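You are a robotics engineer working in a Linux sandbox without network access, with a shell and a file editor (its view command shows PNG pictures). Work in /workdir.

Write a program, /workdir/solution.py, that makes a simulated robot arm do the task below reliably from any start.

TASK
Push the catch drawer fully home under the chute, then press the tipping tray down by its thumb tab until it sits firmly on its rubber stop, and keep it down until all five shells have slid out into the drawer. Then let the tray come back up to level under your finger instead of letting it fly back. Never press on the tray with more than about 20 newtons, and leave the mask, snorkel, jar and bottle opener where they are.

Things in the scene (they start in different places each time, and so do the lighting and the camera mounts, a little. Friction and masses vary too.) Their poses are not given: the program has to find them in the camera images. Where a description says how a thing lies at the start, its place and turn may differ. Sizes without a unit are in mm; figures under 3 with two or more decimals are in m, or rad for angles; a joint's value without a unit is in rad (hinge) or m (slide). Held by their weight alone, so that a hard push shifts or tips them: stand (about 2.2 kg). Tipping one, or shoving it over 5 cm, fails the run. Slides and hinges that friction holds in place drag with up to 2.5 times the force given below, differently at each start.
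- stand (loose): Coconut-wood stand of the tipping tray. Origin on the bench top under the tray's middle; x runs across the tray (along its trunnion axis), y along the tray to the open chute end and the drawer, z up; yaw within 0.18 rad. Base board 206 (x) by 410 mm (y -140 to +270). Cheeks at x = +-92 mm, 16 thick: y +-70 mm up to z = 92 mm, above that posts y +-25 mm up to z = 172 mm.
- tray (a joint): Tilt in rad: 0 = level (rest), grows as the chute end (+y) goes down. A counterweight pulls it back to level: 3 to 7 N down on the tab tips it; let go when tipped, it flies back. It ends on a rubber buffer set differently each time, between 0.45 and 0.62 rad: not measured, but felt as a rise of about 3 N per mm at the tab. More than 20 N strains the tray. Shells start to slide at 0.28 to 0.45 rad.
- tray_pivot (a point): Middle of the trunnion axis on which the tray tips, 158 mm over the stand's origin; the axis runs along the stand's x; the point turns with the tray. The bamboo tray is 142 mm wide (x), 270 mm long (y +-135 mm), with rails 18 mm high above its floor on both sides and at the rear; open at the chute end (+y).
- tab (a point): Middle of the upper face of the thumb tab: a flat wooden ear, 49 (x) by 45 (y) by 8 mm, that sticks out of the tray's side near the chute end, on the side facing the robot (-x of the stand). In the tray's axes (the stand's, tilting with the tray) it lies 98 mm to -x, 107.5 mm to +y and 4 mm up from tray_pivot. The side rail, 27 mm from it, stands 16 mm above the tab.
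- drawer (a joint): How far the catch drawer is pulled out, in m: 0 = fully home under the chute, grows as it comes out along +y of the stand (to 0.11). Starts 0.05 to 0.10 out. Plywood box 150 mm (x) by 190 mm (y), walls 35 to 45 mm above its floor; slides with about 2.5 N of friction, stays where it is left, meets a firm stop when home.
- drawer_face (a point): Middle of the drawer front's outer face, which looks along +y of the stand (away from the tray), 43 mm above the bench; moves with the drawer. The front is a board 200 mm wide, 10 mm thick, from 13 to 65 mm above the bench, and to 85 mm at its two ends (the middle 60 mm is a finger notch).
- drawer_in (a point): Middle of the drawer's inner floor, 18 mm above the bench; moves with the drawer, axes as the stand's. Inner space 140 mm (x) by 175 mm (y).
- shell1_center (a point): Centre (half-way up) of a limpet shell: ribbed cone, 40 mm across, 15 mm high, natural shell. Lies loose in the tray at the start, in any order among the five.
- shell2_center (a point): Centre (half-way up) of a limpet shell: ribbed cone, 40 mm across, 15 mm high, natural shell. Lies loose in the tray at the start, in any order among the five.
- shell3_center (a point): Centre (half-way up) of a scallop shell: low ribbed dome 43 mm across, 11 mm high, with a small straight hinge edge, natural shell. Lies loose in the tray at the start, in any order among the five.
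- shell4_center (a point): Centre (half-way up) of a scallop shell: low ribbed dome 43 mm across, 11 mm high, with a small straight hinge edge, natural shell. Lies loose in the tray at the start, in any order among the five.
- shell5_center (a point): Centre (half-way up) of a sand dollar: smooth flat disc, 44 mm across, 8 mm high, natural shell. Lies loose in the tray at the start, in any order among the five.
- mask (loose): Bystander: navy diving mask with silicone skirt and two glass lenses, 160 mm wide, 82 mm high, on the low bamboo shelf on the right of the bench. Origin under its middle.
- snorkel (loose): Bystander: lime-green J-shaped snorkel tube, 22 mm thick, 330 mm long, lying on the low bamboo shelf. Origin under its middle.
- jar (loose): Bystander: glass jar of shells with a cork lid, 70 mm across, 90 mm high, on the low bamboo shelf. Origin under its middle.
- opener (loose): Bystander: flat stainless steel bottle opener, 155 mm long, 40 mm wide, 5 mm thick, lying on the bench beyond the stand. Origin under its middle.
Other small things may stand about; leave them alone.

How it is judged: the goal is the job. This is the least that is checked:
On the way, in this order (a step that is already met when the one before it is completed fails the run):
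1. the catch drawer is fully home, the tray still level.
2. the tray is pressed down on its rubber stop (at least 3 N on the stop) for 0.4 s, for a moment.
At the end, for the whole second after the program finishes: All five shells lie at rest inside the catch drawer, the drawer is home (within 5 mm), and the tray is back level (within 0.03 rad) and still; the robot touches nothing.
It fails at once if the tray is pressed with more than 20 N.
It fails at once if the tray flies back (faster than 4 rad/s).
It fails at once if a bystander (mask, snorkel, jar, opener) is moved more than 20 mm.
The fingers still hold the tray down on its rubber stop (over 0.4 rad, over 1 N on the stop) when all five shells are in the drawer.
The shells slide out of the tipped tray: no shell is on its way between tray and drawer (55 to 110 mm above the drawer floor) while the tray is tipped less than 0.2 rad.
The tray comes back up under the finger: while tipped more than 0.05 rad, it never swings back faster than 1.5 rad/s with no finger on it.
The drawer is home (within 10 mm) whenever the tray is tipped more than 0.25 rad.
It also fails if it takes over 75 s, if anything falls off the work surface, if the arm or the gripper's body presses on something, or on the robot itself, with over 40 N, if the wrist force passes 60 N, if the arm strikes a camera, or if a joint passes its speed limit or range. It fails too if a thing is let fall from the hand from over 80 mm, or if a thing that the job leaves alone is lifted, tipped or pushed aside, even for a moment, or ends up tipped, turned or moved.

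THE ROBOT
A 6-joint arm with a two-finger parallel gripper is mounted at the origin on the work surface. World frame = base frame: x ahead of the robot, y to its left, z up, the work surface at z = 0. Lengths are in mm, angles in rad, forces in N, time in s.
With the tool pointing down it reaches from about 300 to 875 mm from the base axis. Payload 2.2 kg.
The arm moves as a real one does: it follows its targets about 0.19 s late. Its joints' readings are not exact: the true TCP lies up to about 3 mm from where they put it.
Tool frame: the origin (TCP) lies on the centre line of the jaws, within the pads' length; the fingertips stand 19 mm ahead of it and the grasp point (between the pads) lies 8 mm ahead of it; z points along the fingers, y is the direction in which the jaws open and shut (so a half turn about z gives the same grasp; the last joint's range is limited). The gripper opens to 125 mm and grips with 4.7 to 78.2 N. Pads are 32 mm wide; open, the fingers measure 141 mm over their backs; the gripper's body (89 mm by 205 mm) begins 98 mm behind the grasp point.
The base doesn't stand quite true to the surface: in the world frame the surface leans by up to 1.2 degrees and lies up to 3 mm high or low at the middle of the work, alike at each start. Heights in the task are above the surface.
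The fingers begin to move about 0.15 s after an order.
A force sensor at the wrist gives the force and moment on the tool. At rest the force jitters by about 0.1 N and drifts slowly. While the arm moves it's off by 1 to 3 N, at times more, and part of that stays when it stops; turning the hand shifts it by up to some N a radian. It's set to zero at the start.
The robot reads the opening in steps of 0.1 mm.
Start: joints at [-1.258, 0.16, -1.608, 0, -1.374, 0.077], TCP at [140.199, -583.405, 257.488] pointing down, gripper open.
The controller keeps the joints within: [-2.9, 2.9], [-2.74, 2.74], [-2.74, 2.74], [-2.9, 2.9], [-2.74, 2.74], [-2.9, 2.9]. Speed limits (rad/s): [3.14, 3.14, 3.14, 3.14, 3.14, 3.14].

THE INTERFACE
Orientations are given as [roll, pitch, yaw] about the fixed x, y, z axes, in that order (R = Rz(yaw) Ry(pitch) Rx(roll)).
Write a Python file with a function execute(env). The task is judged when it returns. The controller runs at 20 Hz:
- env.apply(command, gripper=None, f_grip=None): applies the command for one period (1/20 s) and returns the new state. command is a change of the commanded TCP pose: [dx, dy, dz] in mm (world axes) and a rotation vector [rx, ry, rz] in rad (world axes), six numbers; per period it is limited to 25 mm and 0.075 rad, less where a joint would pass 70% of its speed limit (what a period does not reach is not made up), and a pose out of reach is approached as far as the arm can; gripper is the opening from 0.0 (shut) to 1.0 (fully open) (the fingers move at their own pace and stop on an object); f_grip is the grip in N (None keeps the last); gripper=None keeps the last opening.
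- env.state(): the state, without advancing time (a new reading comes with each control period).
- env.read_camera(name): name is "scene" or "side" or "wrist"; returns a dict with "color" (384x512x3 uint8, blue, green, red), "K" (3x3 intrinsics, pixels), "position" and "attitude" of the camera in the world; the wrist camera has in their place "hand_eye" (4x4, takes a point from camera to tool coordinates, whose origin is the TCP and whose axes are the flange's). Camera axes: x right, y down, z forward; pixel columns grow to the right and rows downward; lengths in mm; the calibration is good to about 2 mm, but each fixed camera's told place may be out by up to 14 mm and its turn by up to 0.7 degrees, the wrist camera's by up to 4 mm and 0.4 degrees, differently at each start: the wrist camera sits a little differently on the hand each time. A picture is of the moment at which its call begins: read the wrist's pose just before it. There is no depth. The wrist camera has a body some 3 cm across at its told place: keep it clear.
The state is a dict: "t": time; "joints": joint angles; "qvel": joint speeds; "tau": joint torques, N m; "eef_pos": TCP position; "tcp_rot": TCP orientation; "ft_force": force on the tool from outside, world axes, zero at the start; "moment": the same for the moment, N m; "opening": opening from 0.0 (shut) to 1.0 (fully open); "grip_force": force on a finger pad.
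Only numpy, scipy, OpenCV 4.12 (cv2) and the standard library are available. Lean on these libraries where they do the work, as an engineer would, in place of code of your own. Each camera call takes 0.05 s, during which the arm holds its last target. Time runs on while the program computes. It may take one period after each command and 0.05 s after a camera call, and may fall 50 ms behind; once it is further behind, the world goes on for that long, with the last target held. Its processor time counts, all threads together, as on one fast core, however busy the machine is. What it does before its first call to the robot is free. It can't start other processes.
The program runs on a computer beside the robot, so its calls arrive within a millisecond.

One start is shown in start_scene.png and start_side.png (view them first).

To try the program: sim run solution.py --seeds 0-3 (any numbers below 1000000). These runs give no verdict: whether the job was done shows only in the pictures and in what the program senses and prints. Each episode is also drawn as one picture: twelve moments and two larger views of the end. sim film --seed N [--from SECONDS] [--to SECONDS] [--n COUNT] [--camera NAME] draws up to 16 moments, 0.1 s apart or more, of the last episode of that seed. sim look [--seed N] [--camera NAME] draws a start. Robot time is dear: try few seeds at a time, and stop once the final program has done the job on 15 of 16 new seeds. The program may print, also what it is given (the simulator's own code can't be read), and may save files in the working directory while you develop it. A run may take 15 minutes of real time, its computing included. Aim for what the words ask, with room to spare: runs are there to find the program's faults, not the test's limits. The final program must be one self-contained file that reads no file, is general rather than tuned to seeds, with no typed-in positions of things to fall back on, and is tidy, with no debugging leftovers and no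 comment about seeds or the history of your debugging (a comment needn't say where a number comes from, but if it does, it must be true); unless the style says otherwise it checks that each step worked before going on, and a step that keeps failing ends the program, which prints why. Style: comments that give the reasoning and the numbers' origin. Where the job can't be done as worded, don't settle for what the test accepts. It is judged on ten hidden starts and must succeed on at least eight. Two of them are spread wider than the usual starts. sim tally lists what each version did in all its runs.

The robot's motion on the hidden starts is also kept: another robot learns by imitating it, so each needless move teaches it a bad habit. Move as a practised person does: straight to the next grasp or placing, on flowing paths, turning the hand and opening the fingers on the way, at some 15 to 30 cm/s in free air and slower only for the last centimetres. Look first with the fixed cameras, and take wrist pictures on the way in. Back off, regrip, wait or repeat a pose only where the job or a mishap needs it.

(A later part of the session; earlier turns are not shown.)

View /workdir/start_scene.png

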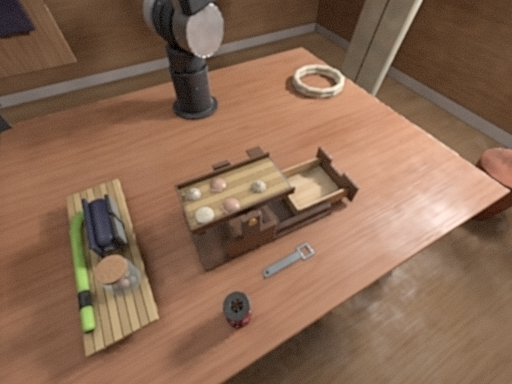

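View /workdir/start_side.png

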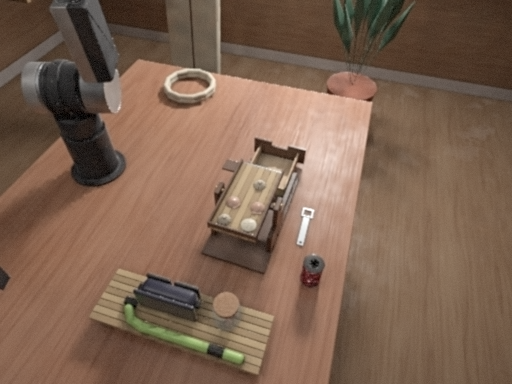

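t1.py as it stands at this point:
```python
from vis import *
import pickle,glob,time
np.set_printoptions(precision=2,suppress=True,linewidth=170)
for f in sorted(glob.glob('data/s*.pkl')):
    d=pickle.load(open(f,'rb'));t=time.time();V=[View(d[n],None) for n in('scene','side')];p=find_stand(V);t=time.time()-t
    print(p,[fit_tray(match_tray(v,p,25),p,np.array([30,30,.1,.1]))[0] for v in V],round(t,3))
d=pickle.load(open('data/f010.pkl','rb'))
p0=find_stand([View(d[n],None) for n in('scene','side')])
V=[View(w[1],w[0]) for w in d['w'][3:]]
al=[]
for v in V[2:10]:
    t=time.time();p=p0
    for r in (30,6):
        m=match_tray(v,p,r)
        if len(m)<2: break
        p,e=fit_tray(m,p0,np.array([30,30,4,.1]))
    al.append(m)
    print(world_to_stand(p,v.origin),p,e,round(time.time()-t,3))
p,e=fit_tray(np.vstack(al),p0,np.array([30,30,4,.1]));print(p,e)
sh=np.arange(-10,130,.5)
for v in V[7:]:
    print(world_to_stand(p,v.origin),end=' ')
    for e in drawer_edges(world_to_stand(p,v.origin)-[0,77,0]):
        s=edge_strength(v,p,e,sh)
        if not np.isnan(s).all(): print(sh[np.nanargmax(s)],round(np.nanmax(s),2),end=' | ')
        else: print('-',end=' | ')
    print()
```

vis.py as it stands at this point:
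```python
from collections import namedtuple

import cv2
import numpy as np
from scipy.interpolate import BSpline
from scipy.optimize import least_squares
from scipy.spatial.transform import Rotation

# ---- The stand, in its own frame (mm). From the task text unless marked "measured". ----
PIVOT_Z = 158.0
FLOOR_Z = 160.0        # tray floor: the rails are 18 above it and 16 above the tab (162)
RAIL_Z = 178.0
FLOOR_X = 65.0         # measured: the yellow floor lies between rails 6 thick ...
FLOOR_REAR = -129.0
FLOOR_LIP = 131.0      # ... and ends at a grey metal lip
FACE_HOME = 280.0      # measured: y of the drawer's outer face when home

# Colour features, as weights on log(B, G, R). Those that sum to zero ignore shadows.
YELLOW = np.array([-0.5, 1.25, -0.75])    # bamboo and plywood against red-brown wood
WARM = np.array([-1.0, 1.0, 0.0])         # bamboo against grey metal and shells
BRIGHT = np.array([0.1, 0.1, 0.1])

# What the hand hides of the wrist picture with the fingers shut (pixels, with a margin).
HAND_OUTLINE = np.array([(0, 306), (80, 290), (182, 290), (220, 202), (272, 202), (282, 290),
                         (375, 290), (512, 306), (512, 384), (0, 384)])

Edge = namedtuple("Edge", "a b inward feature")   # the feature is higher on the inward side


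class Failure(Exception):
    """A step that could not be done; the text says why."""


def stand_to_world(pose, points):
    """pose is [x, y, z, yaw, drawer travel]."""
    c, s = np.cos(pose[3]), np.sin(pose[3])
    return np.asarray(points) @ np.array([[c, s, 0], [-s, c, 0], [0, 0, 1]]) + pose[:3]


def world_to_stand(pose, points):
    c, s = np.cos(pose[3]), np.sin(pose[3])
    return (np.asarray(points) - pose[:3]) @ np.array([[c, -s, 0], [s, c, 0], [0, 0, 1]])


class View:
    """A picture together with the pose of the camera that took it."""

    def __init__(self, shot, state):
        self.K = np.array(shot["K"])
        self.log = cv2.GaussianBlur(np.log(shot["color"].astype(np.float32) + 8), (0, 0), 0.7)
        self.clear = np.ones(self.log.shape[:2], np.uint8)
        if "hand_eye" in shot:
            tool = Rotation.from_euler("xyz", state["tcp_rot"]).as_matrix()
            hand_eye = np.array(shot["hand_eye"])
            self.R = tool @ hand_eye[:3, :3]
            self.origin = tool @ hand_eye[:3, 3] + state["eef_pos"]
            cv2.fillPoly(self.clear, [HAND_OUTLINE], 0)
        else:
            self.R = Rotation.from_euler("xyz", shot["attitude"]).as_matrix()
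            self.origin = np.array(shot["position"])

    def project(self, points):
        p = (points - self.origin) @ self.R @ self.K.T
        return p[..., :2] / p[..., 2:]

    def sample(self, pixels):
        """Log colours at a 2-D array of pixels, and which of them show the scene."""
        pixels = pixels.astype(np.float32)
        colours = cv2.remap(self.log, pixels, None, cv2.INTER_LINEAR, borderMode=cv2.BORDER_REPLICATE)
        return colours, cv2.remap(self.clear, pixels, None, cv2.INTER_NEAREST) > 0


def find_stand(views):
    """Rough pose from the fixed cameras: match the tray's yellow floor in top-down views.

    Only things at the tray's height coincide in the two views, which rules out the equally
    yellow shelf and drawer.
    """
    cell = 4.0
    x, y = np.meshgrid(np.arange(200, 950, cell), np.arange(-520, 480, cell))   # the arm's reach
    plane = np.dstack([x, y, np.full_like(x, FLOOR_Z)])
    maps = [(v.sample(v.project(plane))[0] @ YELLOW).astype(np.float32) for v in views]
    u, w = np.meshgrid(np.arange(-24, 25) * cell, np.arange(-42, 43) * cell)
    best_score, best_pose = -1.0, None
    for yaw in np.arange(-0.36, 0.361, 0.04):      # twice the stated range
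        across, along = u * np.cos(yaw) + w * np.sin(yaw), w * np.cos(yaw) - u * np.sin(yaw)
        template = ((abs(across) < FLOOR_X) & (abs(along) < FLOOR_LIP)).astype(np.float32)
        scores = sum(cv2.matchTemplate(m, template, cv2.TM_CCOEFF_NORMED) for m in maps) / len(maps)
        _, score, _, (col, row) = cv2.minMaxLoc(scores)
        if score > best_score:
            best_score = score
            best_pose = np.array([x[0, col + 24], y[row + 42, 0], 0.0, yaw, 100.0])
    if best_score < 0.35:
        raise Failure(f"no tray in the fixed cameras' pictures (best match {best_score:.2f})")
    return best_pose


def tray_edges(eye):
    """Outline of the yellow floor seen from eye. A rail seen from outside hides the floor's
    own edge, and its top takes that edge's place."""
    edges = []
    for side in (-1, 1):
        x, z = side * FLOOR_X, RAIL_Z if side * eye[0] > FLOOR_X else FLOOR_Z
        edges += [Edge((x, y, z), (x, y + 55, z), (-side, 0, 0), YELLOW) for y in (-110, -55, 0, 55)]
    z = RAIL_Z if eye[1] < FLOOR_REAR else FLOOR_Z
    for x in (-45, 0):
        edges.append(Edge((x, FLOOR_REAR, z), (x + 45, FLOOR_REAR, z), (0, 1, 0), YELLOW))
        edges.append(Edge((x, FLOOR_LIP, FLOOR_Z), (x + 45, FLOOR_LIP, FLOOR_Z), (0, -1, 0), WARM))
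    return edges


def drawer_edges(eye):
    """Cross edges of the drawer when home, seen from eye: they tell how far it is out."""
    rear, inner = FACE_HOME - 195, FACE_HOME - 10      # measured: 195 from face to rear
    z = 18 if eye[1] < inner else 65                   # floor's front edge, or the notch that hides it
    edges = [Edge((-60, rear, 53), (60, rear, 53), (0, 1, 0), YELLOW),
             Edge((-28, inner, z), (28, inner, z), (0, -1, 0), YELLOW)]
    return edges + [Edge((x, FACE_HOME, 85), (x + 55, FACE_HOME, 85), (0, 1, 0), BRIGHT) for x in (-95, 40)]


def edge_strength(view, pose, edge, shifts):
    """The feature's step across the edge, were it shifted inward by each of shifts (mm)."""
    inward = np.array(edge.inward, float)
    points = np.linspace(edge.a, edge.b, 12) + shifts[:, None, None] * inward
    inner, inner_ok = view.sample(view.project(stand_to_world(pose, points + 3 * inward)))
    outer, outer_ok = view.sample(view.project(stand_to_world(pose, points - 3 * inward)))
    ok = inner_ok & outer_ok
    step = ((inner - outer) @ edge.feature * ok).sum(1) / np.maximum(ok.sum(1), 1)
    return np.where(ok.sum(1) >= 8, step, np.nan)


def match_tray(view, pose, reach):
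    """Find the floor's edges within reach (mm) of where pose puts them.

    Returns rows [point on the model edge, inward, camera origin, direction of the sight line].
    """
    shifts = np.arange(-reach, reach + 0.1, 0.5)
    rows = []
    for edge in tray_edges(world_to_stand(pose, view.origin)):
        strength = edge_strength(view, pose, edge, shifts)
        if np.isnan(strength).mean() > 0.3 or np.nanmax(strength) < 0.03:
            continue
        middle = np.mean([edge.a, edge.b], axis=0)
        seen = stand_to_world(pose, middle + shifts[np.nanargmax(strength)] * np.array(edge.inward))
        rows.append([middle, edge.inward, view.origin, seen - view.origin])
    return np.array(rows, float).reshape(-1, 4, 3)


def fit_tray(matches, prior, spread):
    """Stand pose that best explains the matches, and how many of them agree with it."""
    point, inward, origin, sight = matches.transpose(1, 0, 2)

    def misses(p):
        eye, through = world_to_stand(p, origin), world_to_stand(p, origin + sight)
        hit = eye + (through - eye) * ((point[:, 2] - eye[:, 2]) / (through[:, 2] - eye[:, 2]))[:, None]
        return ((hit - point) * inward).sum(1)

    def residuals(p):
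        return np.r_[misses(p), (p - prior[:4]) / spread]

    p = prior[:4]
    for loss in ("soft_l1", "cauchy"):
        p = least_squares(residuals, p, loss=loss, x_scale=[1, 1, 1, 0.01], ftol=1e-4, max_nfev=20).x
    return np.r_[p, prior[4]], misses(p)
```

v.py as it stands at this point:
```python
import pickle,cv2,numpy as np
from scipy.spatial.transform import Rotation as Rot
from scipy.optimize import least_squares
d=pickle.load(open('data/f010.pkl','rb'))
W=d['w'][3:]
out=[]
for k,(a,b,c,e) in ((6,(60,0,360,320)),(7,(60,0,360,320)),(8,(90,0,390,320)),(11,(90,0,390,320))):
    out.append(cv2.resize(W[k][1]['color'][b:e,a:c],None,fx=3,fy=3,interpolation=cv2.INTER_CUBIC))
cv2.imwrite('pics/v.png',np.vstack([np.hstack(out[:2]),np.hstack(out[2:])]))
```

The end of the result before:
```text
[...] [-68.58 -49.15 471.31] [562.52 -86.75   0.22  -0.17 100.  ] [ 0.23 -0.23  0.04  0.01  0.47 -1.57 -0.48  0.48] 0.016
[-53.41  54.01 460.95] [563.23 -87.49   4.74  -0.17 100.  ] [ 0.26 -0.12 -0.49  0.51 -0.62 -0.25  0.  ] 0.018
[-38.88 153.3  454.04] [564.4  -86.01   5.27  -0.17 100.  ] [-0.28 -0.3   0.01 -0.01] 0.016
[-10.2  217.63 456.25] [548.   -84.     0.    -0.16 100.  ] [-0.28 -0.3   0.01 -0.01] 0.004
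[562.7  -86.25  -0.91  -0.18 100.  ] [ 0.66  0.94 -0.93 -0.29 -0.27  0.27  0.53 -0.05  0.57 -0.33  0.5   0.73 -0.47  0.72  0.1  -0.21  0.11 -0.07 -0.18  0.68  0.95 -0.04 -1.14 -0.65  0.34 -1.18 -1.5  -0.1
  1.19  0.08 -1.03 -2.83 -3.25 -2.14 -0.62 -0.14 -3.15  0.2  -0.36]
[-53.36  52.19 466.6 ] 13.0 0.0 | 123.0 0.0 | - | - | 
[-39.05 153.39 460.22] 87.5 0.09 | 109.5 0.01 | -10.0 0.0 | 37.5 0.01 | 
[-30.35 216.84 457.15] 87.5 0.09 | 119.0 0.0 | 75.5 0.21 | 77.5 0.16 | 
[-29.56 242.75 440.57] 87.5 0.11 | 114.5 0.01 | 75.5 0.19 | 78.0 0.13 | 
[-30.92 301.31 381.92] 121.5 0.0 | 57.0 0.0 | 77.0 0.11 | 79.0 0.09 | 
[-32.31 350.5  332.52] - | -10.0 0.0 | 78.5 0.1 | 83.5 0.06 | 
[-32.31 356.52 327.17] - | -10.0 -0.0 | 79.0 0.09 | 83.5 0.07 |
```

```bash
cd /workdir; sed -i 's/FACE_HOME - 195, FACE_HOME - 10 .*/FACE_HOME - 190, FACE_HOME - 10/' vis.py; sed -i 's/edge_strength(v,p,e,sh)/edge_strength(v,p,e,sh*e.inward[1])/' t1.py; OMP_NUM_THREADS=1 python3 t1.py | tail -7
```

```text
[-53.36  52.19 466.6 ] 8.0 0.0 | - | - | - | 
[-39.05 153.39 460.22] 82.5 0.09 | - | -10.0 0.0 | 37.5 0.01 | 
[-30.35 216.84 457.15] 82.5 0.09 | 34.0 0.0 | 75.5 0.21 | 77.5 0.16 | 
[-29.56 242.75 440.57] 82.5 0.11 | 38.5 0.0 | 75.5 0.19 | 78.0 0.13 | 
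[-30.92 301.31 381.92] 116.5 0.0 | 92.0 0.06 | 77.0 0.11 | 79.0 0.09 | 
[-32.31 350.5  332.52] - | 85.0 0.1 | 78.5 0.1 | 83.5 0.06 | 
[-32.31 356.52 327.17] - | 85.0 0.09 | 79.0 0.09 | 83.5 0.07 |
```

```bash
cd /workdir; python3 - <<'E'
s=open('vis.py').read()
a=s.index("def drawer_edges");b=s.index("def edge_strength")
s=s[:a]+'''def drawer_edges(eye):
    """The plywood's rear and front ends with the drawer home, seen from eye."""
    rear, inner = FACE_HOME - 190, FACE_HOME - 10
    # From beyond the drawer, the finger notch hides the floor's front edge and takes its place.
    half, z = (55, 18) if eye[1] < inner else (28, 65)
    return [Edge((-60, rear, 53), (60, rear, 53), (0, 1, 0), YELLOW),
            Edge((-half, inner, z), (half, inner, z), (0, -1, 0), YELLOW)]


'''+s[b:]
s+='''

def drawer_evidence(view, pose):
    """How well the picture supports each drawer travel in TRAVELS."""
    eye = world_to_stand(pose, view.origin)
    evidence = np.zeros(len(TRAVELS))
    for edge in drawer_edges(eye - [0, pose[4], 0]):
        strength = np.nan_to_num(edge_strength(view, pose, edge, TRAVELS * edge.inward[1]))
        y, z = edge.a[1] + TRAVELS, edge.a[2]
        past_lip = y + (eye[1] - y) * (FLOOR_Z - z) / (eye[2] - z) > FLOOR_LIP + 12
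        evidence += np.maximum(strength, 0) * past_lip
    return evidence
'''
s=s.replace('Edge = namedtuple','TRAVELS = np.arange(-15, 125, 0.5)\n\nEdge = namedtuple')
open('vis.py','w').write(s)
E
cat > mot.py <<'E'


class Tracker:
    """The stand's pose, sharpened by each wrist picture taken on the way."""

    def __init__(self, pose):
        self.pose = pose          # best estimate
        self.aim = pose.copy()    # follows it smoothly, so that paths built on it have no kinks
        self.restart()

    def restart(self):
        self.prior = self.pose.copy()
        self.matches = np.empty((0, 4, 3))
        self.evidence = np.zeros(len(TRAVELS))
        self.agreeing = 0

    def ease(self):
        self.aim += 0.25 * (self.pose - self.aim)

    def see_tray(self, view):
        reach = 8 if self.agreeing >= 6 else 35
        self.matches = np.vstack([self.matches, match_tray(view, self.pose, reach)])
        if len(self.matches) >= 4:
            self.pose, misses = fit_tray(self.matches, self.prior, np.array([25, 25, 3, 0.1]))
            self.agreeing = np.sum(abs(misses) < 2.5)
        print("tray", np.round(self.pose, 3), len(self.matches), self.agreeing)

    def see_drawer(self, view):
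        self.evidence += drawer_evidence(view, self.pose)
        if self.evidence.max() > 0.04:
            self.pose[4] = self.prior[4] = TRAVELS[self.evidence.argmax()]
        print("drawer", self.pose[4], self.evidence.max())


DT = 0.05
TIP_AHEAD = 19.0
TIP_HALF = 14.0
START_TCP = np.array([140.199, -583.405, 257.488])
START_ROT = Rotation.from_euler("xyz", [np.pi, 0, -1.335])
CRUISE, ACCEL = 260.0, 600.0


class Arm:
    def __init__(self, env):
        self.env = env
        self.state = env.state()
        self.target = START_TCP - [0, 0, TIP_AHEAD]
        self.rot = START_ROT

    @property
    def tip(self):
        return self.state["eef_pos"] - [0, 0, TIP_AHEAD]

    @property
    def force(self):
        return np.array(self.state["ft_force"])

    def step(self, target, rot=None):
        rot = self.rot if rot is None else rot
        move = target - self.target
        move *= min(1.0, 24.0 / max(np.linalg.norm(move), 1e-9))
        self.state = self.env.apply(np.r_[move, (rot * self.rot.inv()).as_rotvec()], gripper=0.0)
        self.target, self.rot = self.target + move, rot

    def look(self, camera):
        state = self.env.state()
        return View(self.env.read_camera(camera), state)


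def glide(arm, tracker, route, speed=0.0, end_speed=0.0, looks=(), turn=False):
    start, start_rot = arm.target.copy(), arm.rot
    grid = np.linspace(0, 1, 300)
    looks = list(looks)
    u, clock = 0.0, arm.env.state()["t"] - DT
    while u < 1:
        tracker.ease()
        corners = np.vstack([start, stand_to_world(tracker.aim, route(tracker.aim))])
        knots = np.r_[0, 0, 0, np.linspace(0, 1, len(corners) - 2), 1, 1, 1]
        curve = BSpline(knots, corners, 3)
        d1, d2 = curve(grid, 1), curve(grid, 2)
        length = np.r_[0, np.cumsum(np.linalg.norm(np.diff(curve(grid), axis=0), axis=1))]
        bend = np.linalg.norm(np.cross(d1, d2), axis=1) / np.linalg.norm(d1, axis=1) ** 3
        limit = np.minimum(CRUISE ** 2, ACCEL / np.maximum(bend, 1e-6))
        limit[-1] = end_speed ** 2
        limit = np.minimum.accumulate((limit + 2 * ACCEL * length)[::-1])[::-1] - 2 * ACCEL * length
        now = arm.env.state()["t"]
        dt, clock = min(now - clock, 1.5 * DT), now
        done = np.interp(u, grid, length)
        allowed = np.sqrt(max(np.interp(done + speed * dt / 2, length, limit), 0))
        speed = max(min(speed + ACCEL * DT, allowed), end_speed, 15)
        u = np.interp(done + speed * dt, length, grid)
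        rot = None
        if turn:
            share = min(1.0, 2 * done / length[-1])
            goal = Rotation.from_euler("xyz", [np.pi, 0, tracker.aim[3] - np.pi / 2])
            rot = Rotation.from_rotvec((goal * start_rot.inv()).as_rotvec() * share ** 2 * (3 - 2 * share)) * start_rot
        arm.step(curve(u), rot)
        if looks and looks[0][0](world_to_stand(tracker.pose, arm.tip)):
            view = arm.look("wrist")
            for see in looks.pop(0)[1:]:
                see(view)


PUSH_Z = 36.0


def reach_drawer(arm, tracker):
    def route(pose):
        touch = FACE_HOME + pose[4] + TIP_HALF
        return [(-170, -220, 245), (-40, 40, 245), (0, touch - 70, 230), (0, touch + 35, 150),
                (0, touch + 35, PUSH_Z + 10), (0, touch + 22, PUSH_Z), (0, touch + 6, PUSH_Z)]
    tray, drawer = tracker.see_tray, tracker.see_drawer
    glide(arm, tracker, route, end_speed=40, turn=True, looks=[
        (lambda p: p[1] > -10, tray), (lambda p: p[1] > 60, tray), (lambda p: p[1] > 130, tray),
        (lambda p: p[1] > 230, tray, drawer), (lambda p: p[1] > 290, drawer)])


def push_drawer(arm, tracker):
    pose = tracker.aim.copy()
    outward = stand_to_world(pose, (0, 1, 0)) - pose[:3]
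    y = world_to_stand(pose, arm.target)[1]
    home = FACE_HOME + TIP_HALF
    touch = home + pose[4]
    speed, drag = 40.0, []
    while y > home - 25:
        if y < touch - 6:
            speed = min(speed + ACCEL * DT, 120, np.sqrt(10 ** 2 + 2 * 300 * max(y - home - 20, 0)))
        y -= speed * DT
        arm.step(stand_to_world(pose, (0, y, PUSH_Z)))
        force = arm.force @ outward
        print("P", round(y, 1), np.round(world_to_stand(pose, arm.tip), 1), round(force, 1))
        if y < touch - 25:
            drag.append(force)
        if len(drag) > 4 and force > np.median(drag) + 3.5:
            break


LEVER = 104.0


def tab_point(tilt):
    c, s = np.cos(tilt), np.sin(tilt)
    return np.array([-100, LEVER * c + 4 * s + TIP_HALF, PIVOT_Z - LEVER * s + 4 * c])


def reach_tab(arm, tracker):
    x, y, z = tab_point(-0.08)
    home = FACE_HOME + TIP_HALF
    tracker.restart()
    tracker.pose[4] = tracker.prior[4] = 0
    route = [(0, home + 18, PUSH_Z + 10), (-5, home + 18, 130), (-50, 225, 205), (x, y + 10, 212), (x, y, z + 14), (x, y, z)]
    glide(arm, tracker, lambda pose: route, end_speed=35, looks=[
        (lambda p: p[1] < 240, tracker.see_tray, tracker.see_drawer), (lambda p: p[1] < 190, tracker.see_tray)])


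def press_tab(arm, tracker):
    pose = tracker.aim.copy()
    tilt, speed = -0.08, 35.0

    def move(tilt):
        arm.step(stand_to_world(pose, tab_point(tilt)))
        f = world_to_stand(pose, arm.force + pose[:3])
        force = f[1] * np.sin(tilt) + f[2] * np.cos(tilt)
        print("T", round(arm.state["t"], 2), round(tilt, 3), np.round(world_to_stand(pose, arm.tip), 1), np.round(f, 1), round(force, 1))
        return force
    forces, sent = [], []
    while tilt < 0.38:
        if tilt > 0.04:
            speed = min(speed + 10, 60, np.sqrt(12 ** 2 + 2 * 200 * (0.38 - tilt) * LEVER))
        tilt += speed * DT / LEVER
        forces.append(move(tilt))
        sent.append(tilt)
    goal = np.median(forces[-6:]) + 7
    force, firm = forces[-1], 0
    while firm < 6 and tilt < 0.72:
        tilt += np.clip(sent[-4] + (goal - force) / 3 / LEVER - tilt, -0.01, 12 * DT / LEVER)
        sent.append(tilt)
        force = move(tilt)
        firm = firm + 1 if force > goal - 1.5 else 0
    for _ in range(6):
        for c in ("wrist", "scene", "side"):
            arm.look(c)
        for _ in range(3):
            move(tilt)
    speed = 0
    while tilt > -0.08:
        speed = min(speed + 10, 60, np.sqrt(30 ** 2 + 2 * 200 * max(tilt - 0.05, 0) * LEVER))
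        tilt -= speed * DT / LEVER
        move(tilt)
    x, y, z = tab_point(tilt)
    glide(arm, tracker, lambda p: [(x, y, z + 10), (x - 3, y - 3, z + 25), (x - 10, y - 10, z + 45)], speed=30)
    for _ in range(4):
        arm.step(arm.target)
    for c in ("wrist", "scene", "side"):
        arm.look(c)


def execute(env):
    arm = Arm(env)
    tracker = Tracker(find_stand([arm.look("scene"), arm.look("side")]))
    print(tracker.pose)
    reach_drawer(arm, tracker)
    push_drawer(arm, tracker)
    reach_tab(arm, tracker)
    press_tab(arm, tracker)
E
cat > rec.py <<'E'


_execute = execute
class _Rec:
    def __init__(s, e): s.e=e; s.log=[]; s.pics=[]
    def state(s): return s.e.state()
    def apply(s, c, **k):
        r=s.e.apply(c, **k); s.log.append((np.array(c), r)); return r
    def read_camera(s, n):
        st=s.e.state(); r=s.e.read_camera(n); s.pics.append((n, st, r)); return r
def execute(env):
    import pickle, time
    r=_Rec(env)
    try: _execute(r)
    finally:
        tag='%d'%(abs(r.pics[0][2]['position'][0])*1000%1e6)
        print('TAG', tag)
        pickle.dump((r.log, r.pics), open('/workdir/data/r%s.pkl'%tag, 'wb'))
E
cat vis.py mot.py rec.py > dev.py; sim run dev.py --seeds 0
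```

```text
seed 0: ran (19.6 s)
  peaks (forces smoothed over 0.04 s; joint_speed as a share of its limit): {'wrist_N': 13.28, 'joint_speed': 0.27}
  printed:
    [ 5.48e+02 -8.40e+01  0.00e+00 -1.60e-01  1.00e+02]
    tray [ 5.61483e+02 -8.66660e+01 -3.07000e-01 -1.74000e-01  1.00000e+02] 7 7
    tray [ 5.61884e+02 -8.65790e+01 -5.00000e-02 -1.77000e-01  1.00000e+02] 14 14
    tray [ 5.62014e+02 -8.64060e+01  1.40000e-01 -1.79000e-01  1.00000e+02] 19 19
    tray [ 5.62054e+02 -8.63110e+01  6.00000e-02 -1.79000e-01  1.00000e+02] 21 21
    drawer 83.0 0.08816070854663849
    drawer 83.0 0.19312430918216705
    P 381.0 [ -0.9 388.6  37.3] -1.6
    P 379.0 [-2.000e-01  3.859e+02  3.700e+01] -0.8
    P 377.0 [3.000e-01 3.843e+02 3.710e+01] 0.1
    P 375.0 [  0.6 382.6  37.3] -0.3
    P 373.0 [  0.7 380.6  37.2] -0.8
    P 371.0 [  0.5 378.5  37. ] -0.0
    P 369.0 [  0.5 377.5  36.8] 4.1
    P 365.5 [  0.4 376.5  36.9] 4.0
    P 360.5 [  0.5 374.6  36.9] 4.4
    P 354.5 [  0.4 371.6  36.8] 3.5
    P 348.5 [  0.4 368.1  36.7] 4.4
    P 342.5 [  0.4 363.6  36.7] 4.3
    P 336.5 [  0.4 358.1  36.6] 2.7
    P 330.7 [  0.5 352.   36.5] 4.1
    P 325.7 [  0.5 345.9  36.5] 4.8
    P 321.4 [  0.5 339.8  36.4] 3.7
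    P 318.1 [  0.5 334.   36.3] 4.1
    P 315.5 [  0.5 328.7  36.3] 3.3
    P 313.9 [  0.5 324.2  36.2] 2.8
    P 313.4 [  0.5 320.5  36.2] 2.5
    P 312.9 [  0.5 317.7  36.1] 2.0
    P 312.4 [  0.5 315.8  36.1] 2.8
    P 311.9 [  0.5 314.7  36.1] 3.0
    P 311.4 [  0.4 313.9  36.1] 3.5
    P 310.9 [  0.4 313.3  36.1] 3.3
    P 310.4 [  0.4 312.8  36.1] 3.0
    P 309.9 [  0.4 312.3  36.1] 3.2
    P 309.4 [  0.4 311.7  36.1] 3.4
    P 308.9 [  0.4 311.2  36.1] 3.7
    P 308.4 [  0.4 310.6  36.1] 3.5
    P 307.9 [3.00e-01 3.10e+02 3.61e+01] 3.3
    P 307.4 [3.000e-01 3.094e+02 3.610e+01] 3.5
    P 306.9 [3.000e-01 3.089e+02 3.610e+01] 3.4
    P 306.4 [3.000e-01 3.083e+02 3.610e+01] 3.5
    P 305.9 [3.000e-01 3.078e+02 3.610e+01] 3.7
    P 305.4 [2.000e-01 3.072e+02 3.610e+01] 3.1
    P 304.9 [2.000e-01 3.067e+02 3.610e+01] 3.7
    P 304.4 [2.000e-01 3.062e+02 3.610e+01] 3.8
    P 303.9 [2.000e-01 3.057e+02 3.610e+01] 3.7
    P 303.4 [2.000e-01 3.051e+02 3.610e+01] 3.6
    P 302.9 [2.000e-01 3.046e+02 3.610e+01] 3.4
    P 302.4 [2.000e-01 3.041e+02 3.610e+01] 3.5
    P 301.9 [2.000e-01 3.036e+02 3.610e+01] 3.4
    P 301.4 [2.000e-01 3.031e+02 3.610e+01] 3.6
    P 300.9 [2.000e-01 3.026e+02 3.610e+01] 3.4
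    P 300.4 [1.000e-01 3.021e+02 3.610e+01] 3.7
    P 299.9 [1.000e-01 3.016e+02 3.610e+01] 3.6
    P 299.4 [1.000e-01 3.011e+02 3.610e+01] 3.4
    P 298.9 [1.000e-01 3.006e+02 3.610e+01] 3.7
    P 298.4 [1.000e-01 3.001e+02 3.600e+01] 3.6
    P 297.9 [1.000e-01 2.997e+02 3.610e+01] 4.0
    P 297.4 [1.000e-01 2.992e+02 3.610e+01] 3.6
    P 296.9 [1.000e-01 2.987e+02 3.610e+01] 3.9
    P 296.4 [1.000e-01 2.982e+02 3.610e+01] 3.6
    P 295.9 [1.000e-01 2.977e+02 3.610e+01] 3.3
    P 295.4 [1.000e-01 2.972e+02 3.600e+01] 3.8
    P 294.9 [1.000e-01 2.967e+02 3.600e+01] 3.8
    P 294.4 [  0.  296.2  36. ] 3.3
    P 293.9 [  0.  295.7  36. ] 3.5
    P 293.4 [  0.  295.2  36. ] 3.1
    P 292.9 [  0.  294.7  36. ] 3.3
    P 292.4 [  0.  294.2  36. ] 2.8
    P 291.9 [  0.  293.7  36. ] 3.2
    P 291.4 [  0.  293.2  36. ] 3.4
    P 290.9 [ -0.  292.7  36. ] 3.6
    P 290.4 [ -0.  292.2  36. ] 3.4
    P 289.9 [ -0.  291.7  36. ] 3.2
    P 289.4 [ -0.  291.2  36. ] 2.7
    P 288.9 [ -0.  290.7  36. ] 3.1
    P 288.4 [ -0.  290.2  36. ] 3.6
    P 287.9 [ -0.  289.7  36. ] 3.5
    P 287.4 [ -0.  289.2  36. ] 3.6
    P 286.9 [ -0.  288.7  36. ] 3.2
    P 286.4 [ -0.  288.2  36. ] 3.0
    P 285.9 [-1.000e-01  2.877e+02  3.600e+01] 3.0
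    P 285.4 [-1.000e-01  2.872e+02  3.600e+01] 2.8
    P 284.9 [-1.00e-01  2.87e+02  3.60e+01] 4.3
    P 284.4 [-1.00e-01  2.87e+02  3.60e+01] 4.9
    P 283.9 [ -0.  286.9  36. ] 5.8
    P 283.4 [ -0.  286.9  36. ] 6.7
    P 282.9 [ -0.  286.9  36. ] 7.4
    tray [ 5.62054e+02 -8.63110e+01  6.00000e-02 -1.79000e-01  0.00000e+00] 2 0
    drawer 0.0 0.0009229481220245361
    tray [ 5.63627e+02 -8.67290e+01 -2.20000e-01 -1.63000e-01  0.00000e+00] 6 6
    T 11.25 -0.063 [-99.8 119.4 177.8] [ 1.9 -0.2 -1. ] -1.0
    T 11.3 -0.046 [-100.   118.6  174.6] [ 1.3 -1.5 -0.8] -0.7
    T 11.35 -0.03 [-99.8 118.3 172.4] [ 1.5 -0.7 -0.6] -0.6
    T 11.4 -0.013 [-99.5 118.3 170.5] [ 2.2 -0.7 -0.8] -0.7
    T 11.45 0.004 [-99.5 118.3 168.7] [ 2.1 -0.8 -1.3] -1.3
    T 11.5 0.021 [-99.5 118.3 166.7] [ 1.9 -0.5 -1.8] -1.9
    T 11.55 0.038 [-99.6 118.3 164.8] [ 1.9 -0.3 -0.6] -0.6
    T 11.6 0.055 [-99.7 118.2 162.9] [ 1.6 -0.4 -0.4] -0.4
    T 11.65 0.076 [-99.7 118.2 161.1] [ 2.2 -0.4  0.2] 0.2
    T 11.7 0.103 [-99.7 118.3 159.9] [ 0.3 -0.6  5. ] 4.9
    T 11.75 0.132 [-99.7 118.3 158.5] [ 0.1 -0.9  6.3] 6.1
    T 11.8 0.16 [-99.7 118.3 156.1] [-0.2  0.3  5.9] 5.8
    T 11.85 0.189 [-99.7 118.3 153.5] [-0.4  0.   5.9] 5.8
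    T 11.9 0.218 [-99.7 118.2 150.8] [0.4 0.8 5.4] 5.5
    T 11.95 0.247 [-99.7 118.  147.9] [1.1 1.1 5. ] 5.1
    T 12.0 0.276 [-99.7 117.8 145. ] [0.2 0.9 4.6] 4.7
    T 12.05 0.305 [-99.8 117.4 142.1] [-0.3  2.   4.4] 4.8
    T 12.1 0.332 [-99.8 117.  139.1] [-0.2  2.   4.7] 5.1
    T 12.15 0.354 [-99.8 116.5 136.2] [0.7 2.1 4.8] 5.2
    T 12.2 0.371 [-99.8 115.9 133.3] [0.1 1.9 5.6] 5.9
    T 12.25 0.382 [-99.8 115.3 130.6] [-0.3  3.6  4.7] 5.7
    T 12.3 0.372 [-99.9 114.7 128.1] [-0.3  3.3  3.9] 4.8
    T 12.35 0.378 [-99.9 114.1 126.2] [0.8 3.8 3.5] 4.6
    T 12.4 0.384 [-99.9 113.7 125. ] [-0.   3.6  3.4] 4.5
    T 12.45 0.389 [-99.9 113.6 124.5] [-0.3  3.8  4.5] 5.6
    T 12.5 0.393 [-99.9 113.4 124.1] [0.1 4.5 4.3] 5.7
    T 12.55 0.398 [-99.9 113.2 123.5] [0.1 4.6 4.4] 5.9
    T 12.6 0.404 [-99.9 113.  122.9] [0.5 4.8 4.2] 5.7
    T 12.65 0.409 [-99.9 112.8 122.4] [0.2 4.6 4.1] 5.6
    T 12.7 0.414 [-99.9 112.7 121.9] [0.2 4.2 3.9] 5.3
    T 12.75 0.42 [-99.9 112.5 121.4] [-0.3  4.4  4.3] 5.7
    T 12.8 0.424 [-99.9 112.3 120.9] [0.1 4.9 3.9] 5.6
    T 12.85 0.43 [-99.9 112.1 120.3] [-0.   4.6  3.9] 5.5
    T 12.9 0.436 [-99.9 111.9 119.8] [0.2 4.7 3.6] 5.2
    T 12.95 0.441 [-99.9 111.7 119.3] [0.2 4.2 3.8] 5.3
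    T 13.0 0.446 [-99.9 111.5 118.8] [0.4 4.3 3.6] 5.1
    T 13.05 0.452 [-99.9 111.3 118.2] [0.4 4.4 3.5] 5.1
    T 13.1 0.458 [-99.9 111.1 117.7] [0.4 5.  3.1] 5.0
    T 13.15 0.464 [-99.9 110.9 117.1] [0.7 4.5 3.2] 4.9
    T 13.2 0.469 [-99.9 110.6 116.6] [0.2 4.8 3.6] 5.4
    T 13.25 0.474 [-99.9 110.4 116. ] [0.2 4.8 3.1] 4.9
    T 13.3 0.48 [-99.9 110.2 115.5] [0.6 4.5 2.4] 4.2
    T 13.35 0.485 [-99.9 109.9 114.9] [0.5 4.6 3. ] 4.8
    T 13.4 0.491 [-99.9 109.7 114.4] [0.2 4.8 2.9] 4.8
    T 13.45 0.497 [-99.8 109.3 114. ] [0.2 4.2 3.8] 5.3
    T 13.5 0.502 [-99.7 108.9 113.5] [0.4 3.7 3.5] 4.8
    T 13.55 0.507 [-99.5 108.5 113.1] [0.7 3.8 3.9] 5.2
    T 13.6 0.513 [-99.5 108.1 112.6] [1.  3.5 3.5] 4.7
    T 13.65 0.519 [-99.4 107.8 112.1] [1.1 3.2 3.5] 4.6
    T 13.7 0.525 [-99.4 107.4 111.5] [1.5 3.6 3.5] 4.8
    T 13.75 0.53 [-99.4 107.2 111. ] [1.3 4.3 5.2] 6.7
    T 13.8 0.531 [-99.4 107.1 110.8] [0.6 4.7 7.1] 8.5
    T 13.85 0.531 [-99.4 107.  110.6] [-0.   5.6  8.8] 10.4
    T 13.9 0.53 [-99.4 107.  110.5] [-0.5  6.   9.8] 11.5
    T 13.95 0.532 [-99.3 107.  110.4] [-1.   6.3 10.4] 12.1
    T 14.0 0.531 [-99.3 106.9 110.4] [-0.9  6.6 10.8] 12.6
    T 14.05 0.529 [-99.3 106.9 110.4] [-1.2  6.6 10.9] 12.8
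    T 14.1 0.528 [-99.3 106.9 110.4] [-1.2  6.6 11.1] 12.9
    T 14.15 0.53 [-99.3 106.9 110.4] [-1.2  6.7 11. ] 12.9
    T 14.35 0.53 [-99.3 106.9 110.4] [-1.1  6.5 11. ] 12.8
    T 14.4 0.53 [-99.3 106.9 110.4] [-1.   6.5 10.8] 12.6
    T 14.45 0.53 [-99.3 106.9 110.4] [-1.2  6.5 11. ] 12.7
    T 14.65 0.53 [-99.3 106.9 110.4] [-1.1  6.5 10.9] 12.7
    T 14.7 0.53 [-99.3 106.9 110.4] [-1.   6.4 11.1] 12.8
    T 14.75 0.53 [-99.3 106.9 110.4] [-1.2  6.4 11. ] 12.7
    T 14.95 0.53 [-99.3 106.9 110.4] [-1.1  6.5 10.8] 12.6
    T 15.0 0.53 [-99.3 106.9 110.4] [-1.1  6.5 10.9] 12.7
    T 15.05 0.53 [-99.3 106.9 110.4] [-1.   6.5 11. ] 12.8
    T 15.25 0.53 [-99.3 106.9 110.4] [-1.1  6.6 11.1] 12.9
    T 15.3 0.53 [-99.3 106.9 110.4] [-1.   6.5 10.9] 12.7
    T 15.35 0.53 [-99.3 106.9 110.4] [-1.1  6.4 11.1] 12.8
    T 15.55 0.53 [-99.3 106.9 110.4] [-1.1  6.4 10.8] 12.6
    T 15.6 0.53 [-99.3 106.9 110.4] [-1.1  6.3 11.1] 12.7
    T 15.65 0.53 [-99.3 106.9 110.4] [-1.   6.4 10.9] 12.7
    T 15.85 0.53 [-99.3 106.9 110.4] [-1.1  6.6 11.1] 12.9
    T 15.9 0.53 [-99.3 106.9 110.4] [-1.   6.5 10.9] 12.7
    T 15.95 0.53 [-99.3 106.9 110.4] [-1.   6.6 11. ] 12.8
    T 16.0 0.525 [-99.3 106.9 110.4] [-0.9  6.5 11. ] 12.8
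    T 16.05 0.516 [-99.3 106.9 110.4] [-1.2  6.5 10.9] 12.7
    T 16.1 0.501 [-99.3 106.9 110.4] [-0.9  6.6 11.1] 12.9
    T 16.15 0.482 [-99.3 106.9 110.4] [-1.1  6.5 10.9] 12.7
    T 16.2 0.458 [-99.3 106.9 110.4] [-0.3  6.4  9.8] 11.6
    T 16.25 0.429 [-99.4 107.  110.6] [1.6 5.6 6.1] 7.9
    T 16.3 0.4 [-99.5 107.2 111.2] [3.4 4.  1.4] 2.8
    T 16.35 0.371 [-99.6 107.6 112.6] [3.6 3.2 1.2] 2.2
    T 16.4 0.342 [-99.7 108.5 115. ] [2.8 3.2 1.8] 2.8
    T 16.45 0.314 [-99.6 109.8 118.1] [2.7 3.6 2.3] 3.3
    T 16.5 0.285 [-99.6 111.  121.4] [3.4 4.4 2.8] 3.9
    T 16.55 0.256 [-99.5 112.1 124.7] [2.8 4.1 2.7] 3.6
    T 16.6 0.227 [-99.5 113.  127.8] [2.9 3.3 3.1] 3.8
    T 16.65 0.198 [-99.5 113.8 130.9] [3.3 3.2 3.4] 3.9
    T 16.7 0.169 [-99.5 114.5 134. ] [2.8 3.4 3.2] 3.8
    T 16.75 0.141 [-99.5 115.1 137. ] [3.3 2.7 3.7] 4.1
    T 16.8 0.112 [-99.4 115.7 140. ] [4.1 2.4 3.7] 3.9
    T 16.85 0.083 [-99.4 116.1 143. ] [4.3 1.5 4.2] 4.3
    T 16.9 0.06 [-99.4 116.4 146. ] [5.2 1.5 3.9] 3.9
    T 16.95 0.043 [-99.4 116.6 149. ] [4.4 0.2 3.7] 3.7
    T 17.0 0.028 [-99.4 116.8 151.8] [4.2 0.1 4.3] 4.3
    T 17.05 0.014 [-99.4 116.8 154.2] [ 4.8 -0.4  4.8] 4.8
    T 17.1 -0.0 [-99.3 116.8 156.3] [ 5.  -0.1  4.8] 4.8
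    T 17.15 -0.015 [-99.3 116.8 158. ] [ 4.5 -0.4  4.5] 4.5
    T 17.2 -0.029 [-99.4 116.8 159.6] [ 5.5 -1.4  3.1] 3.1
    T 17.25 -0.044 [-99.9 116.8 160.9] [ 5.2 -1.5  1.3] 1.4
    T 17.3 -0.058 [-102.2  117.   161.3] [ 0.7 -0.4 -0.9] -0.9
    T 17.35 -0.073 [-103.2  116.9  161.9] [ 1.3 -0.7 -2. ] -1.9
    T 17.4 -0.087 [-102.6  117.   163.6] [ 1.4 -0.8 -1.1] -1.1
    TAG 997770
seed 0 drawn, picture: /workdir/pics/film_12_0.png
1 run
```

```bash
cd /workdir; cat > v.py <<'E'
import pickle,cv2,numpy as np,sys
log,pics=pickle.load(open('data/r%s.pkl'%sys.argv[1],'rb'))
ims=[]
for n,s,r in pics:
    if s['t']>float(sys.argv[2]):
        i=r['color']
        if n!='wrist': i=cv2.resize(i[110:302,130:386],None,fx=2,fy=2,interpolation=cv2.INTER_CUBIC)
        i=i.copy();cv2.putText(i,'%.2f'%s['t'],(5,20),0,.6,(0,255,255));ims.append(i)
ims=ims[:9]+ims[-3:]
cv2.imwrite('pics/v.png',np.vstack([np.hstack(ims[i:i+4]) for i in range(0,12,4)]))
E
python3 v.py 997770 8; sim film --seed 0 --from 11.5 --to 14.5 --n 16 --camera wrist
```

View /workdir/pics/v.png

View /workdir/pics/film_12_0.png

```text
picture: /workdir/pics/part_0_0.png
```

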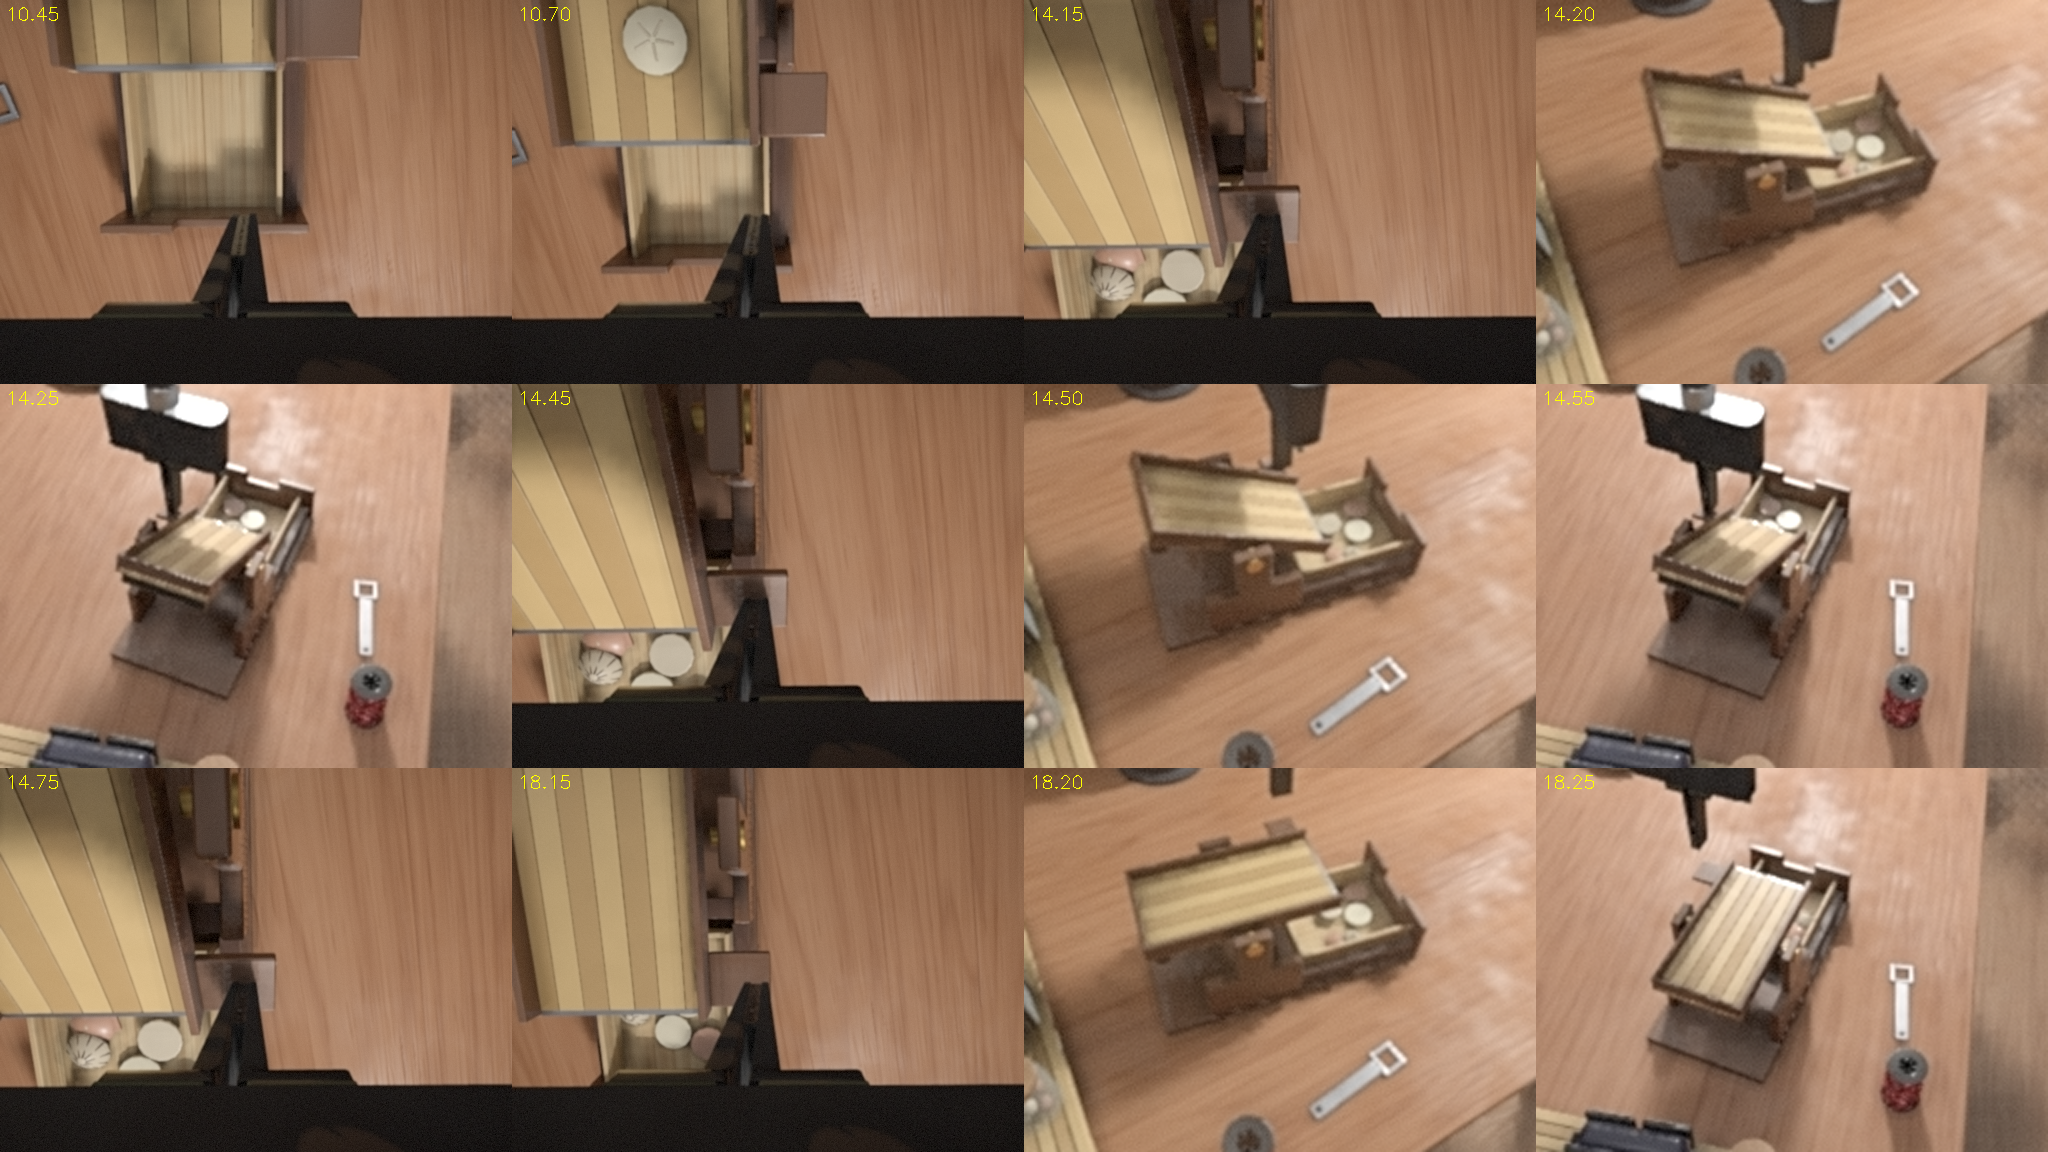

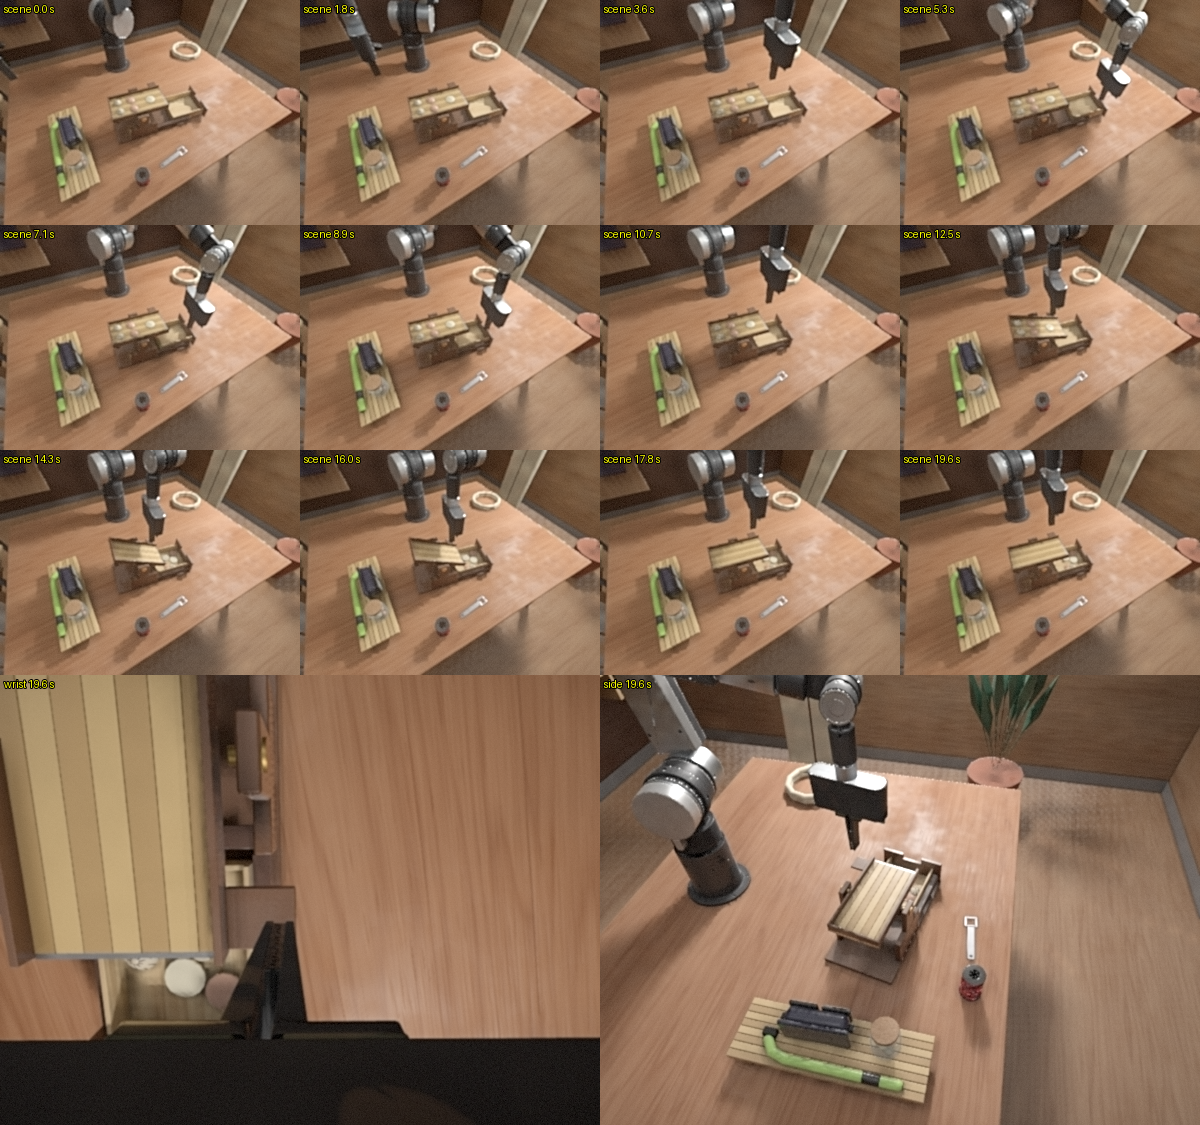

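View /workdir/pics/part_0_0.png

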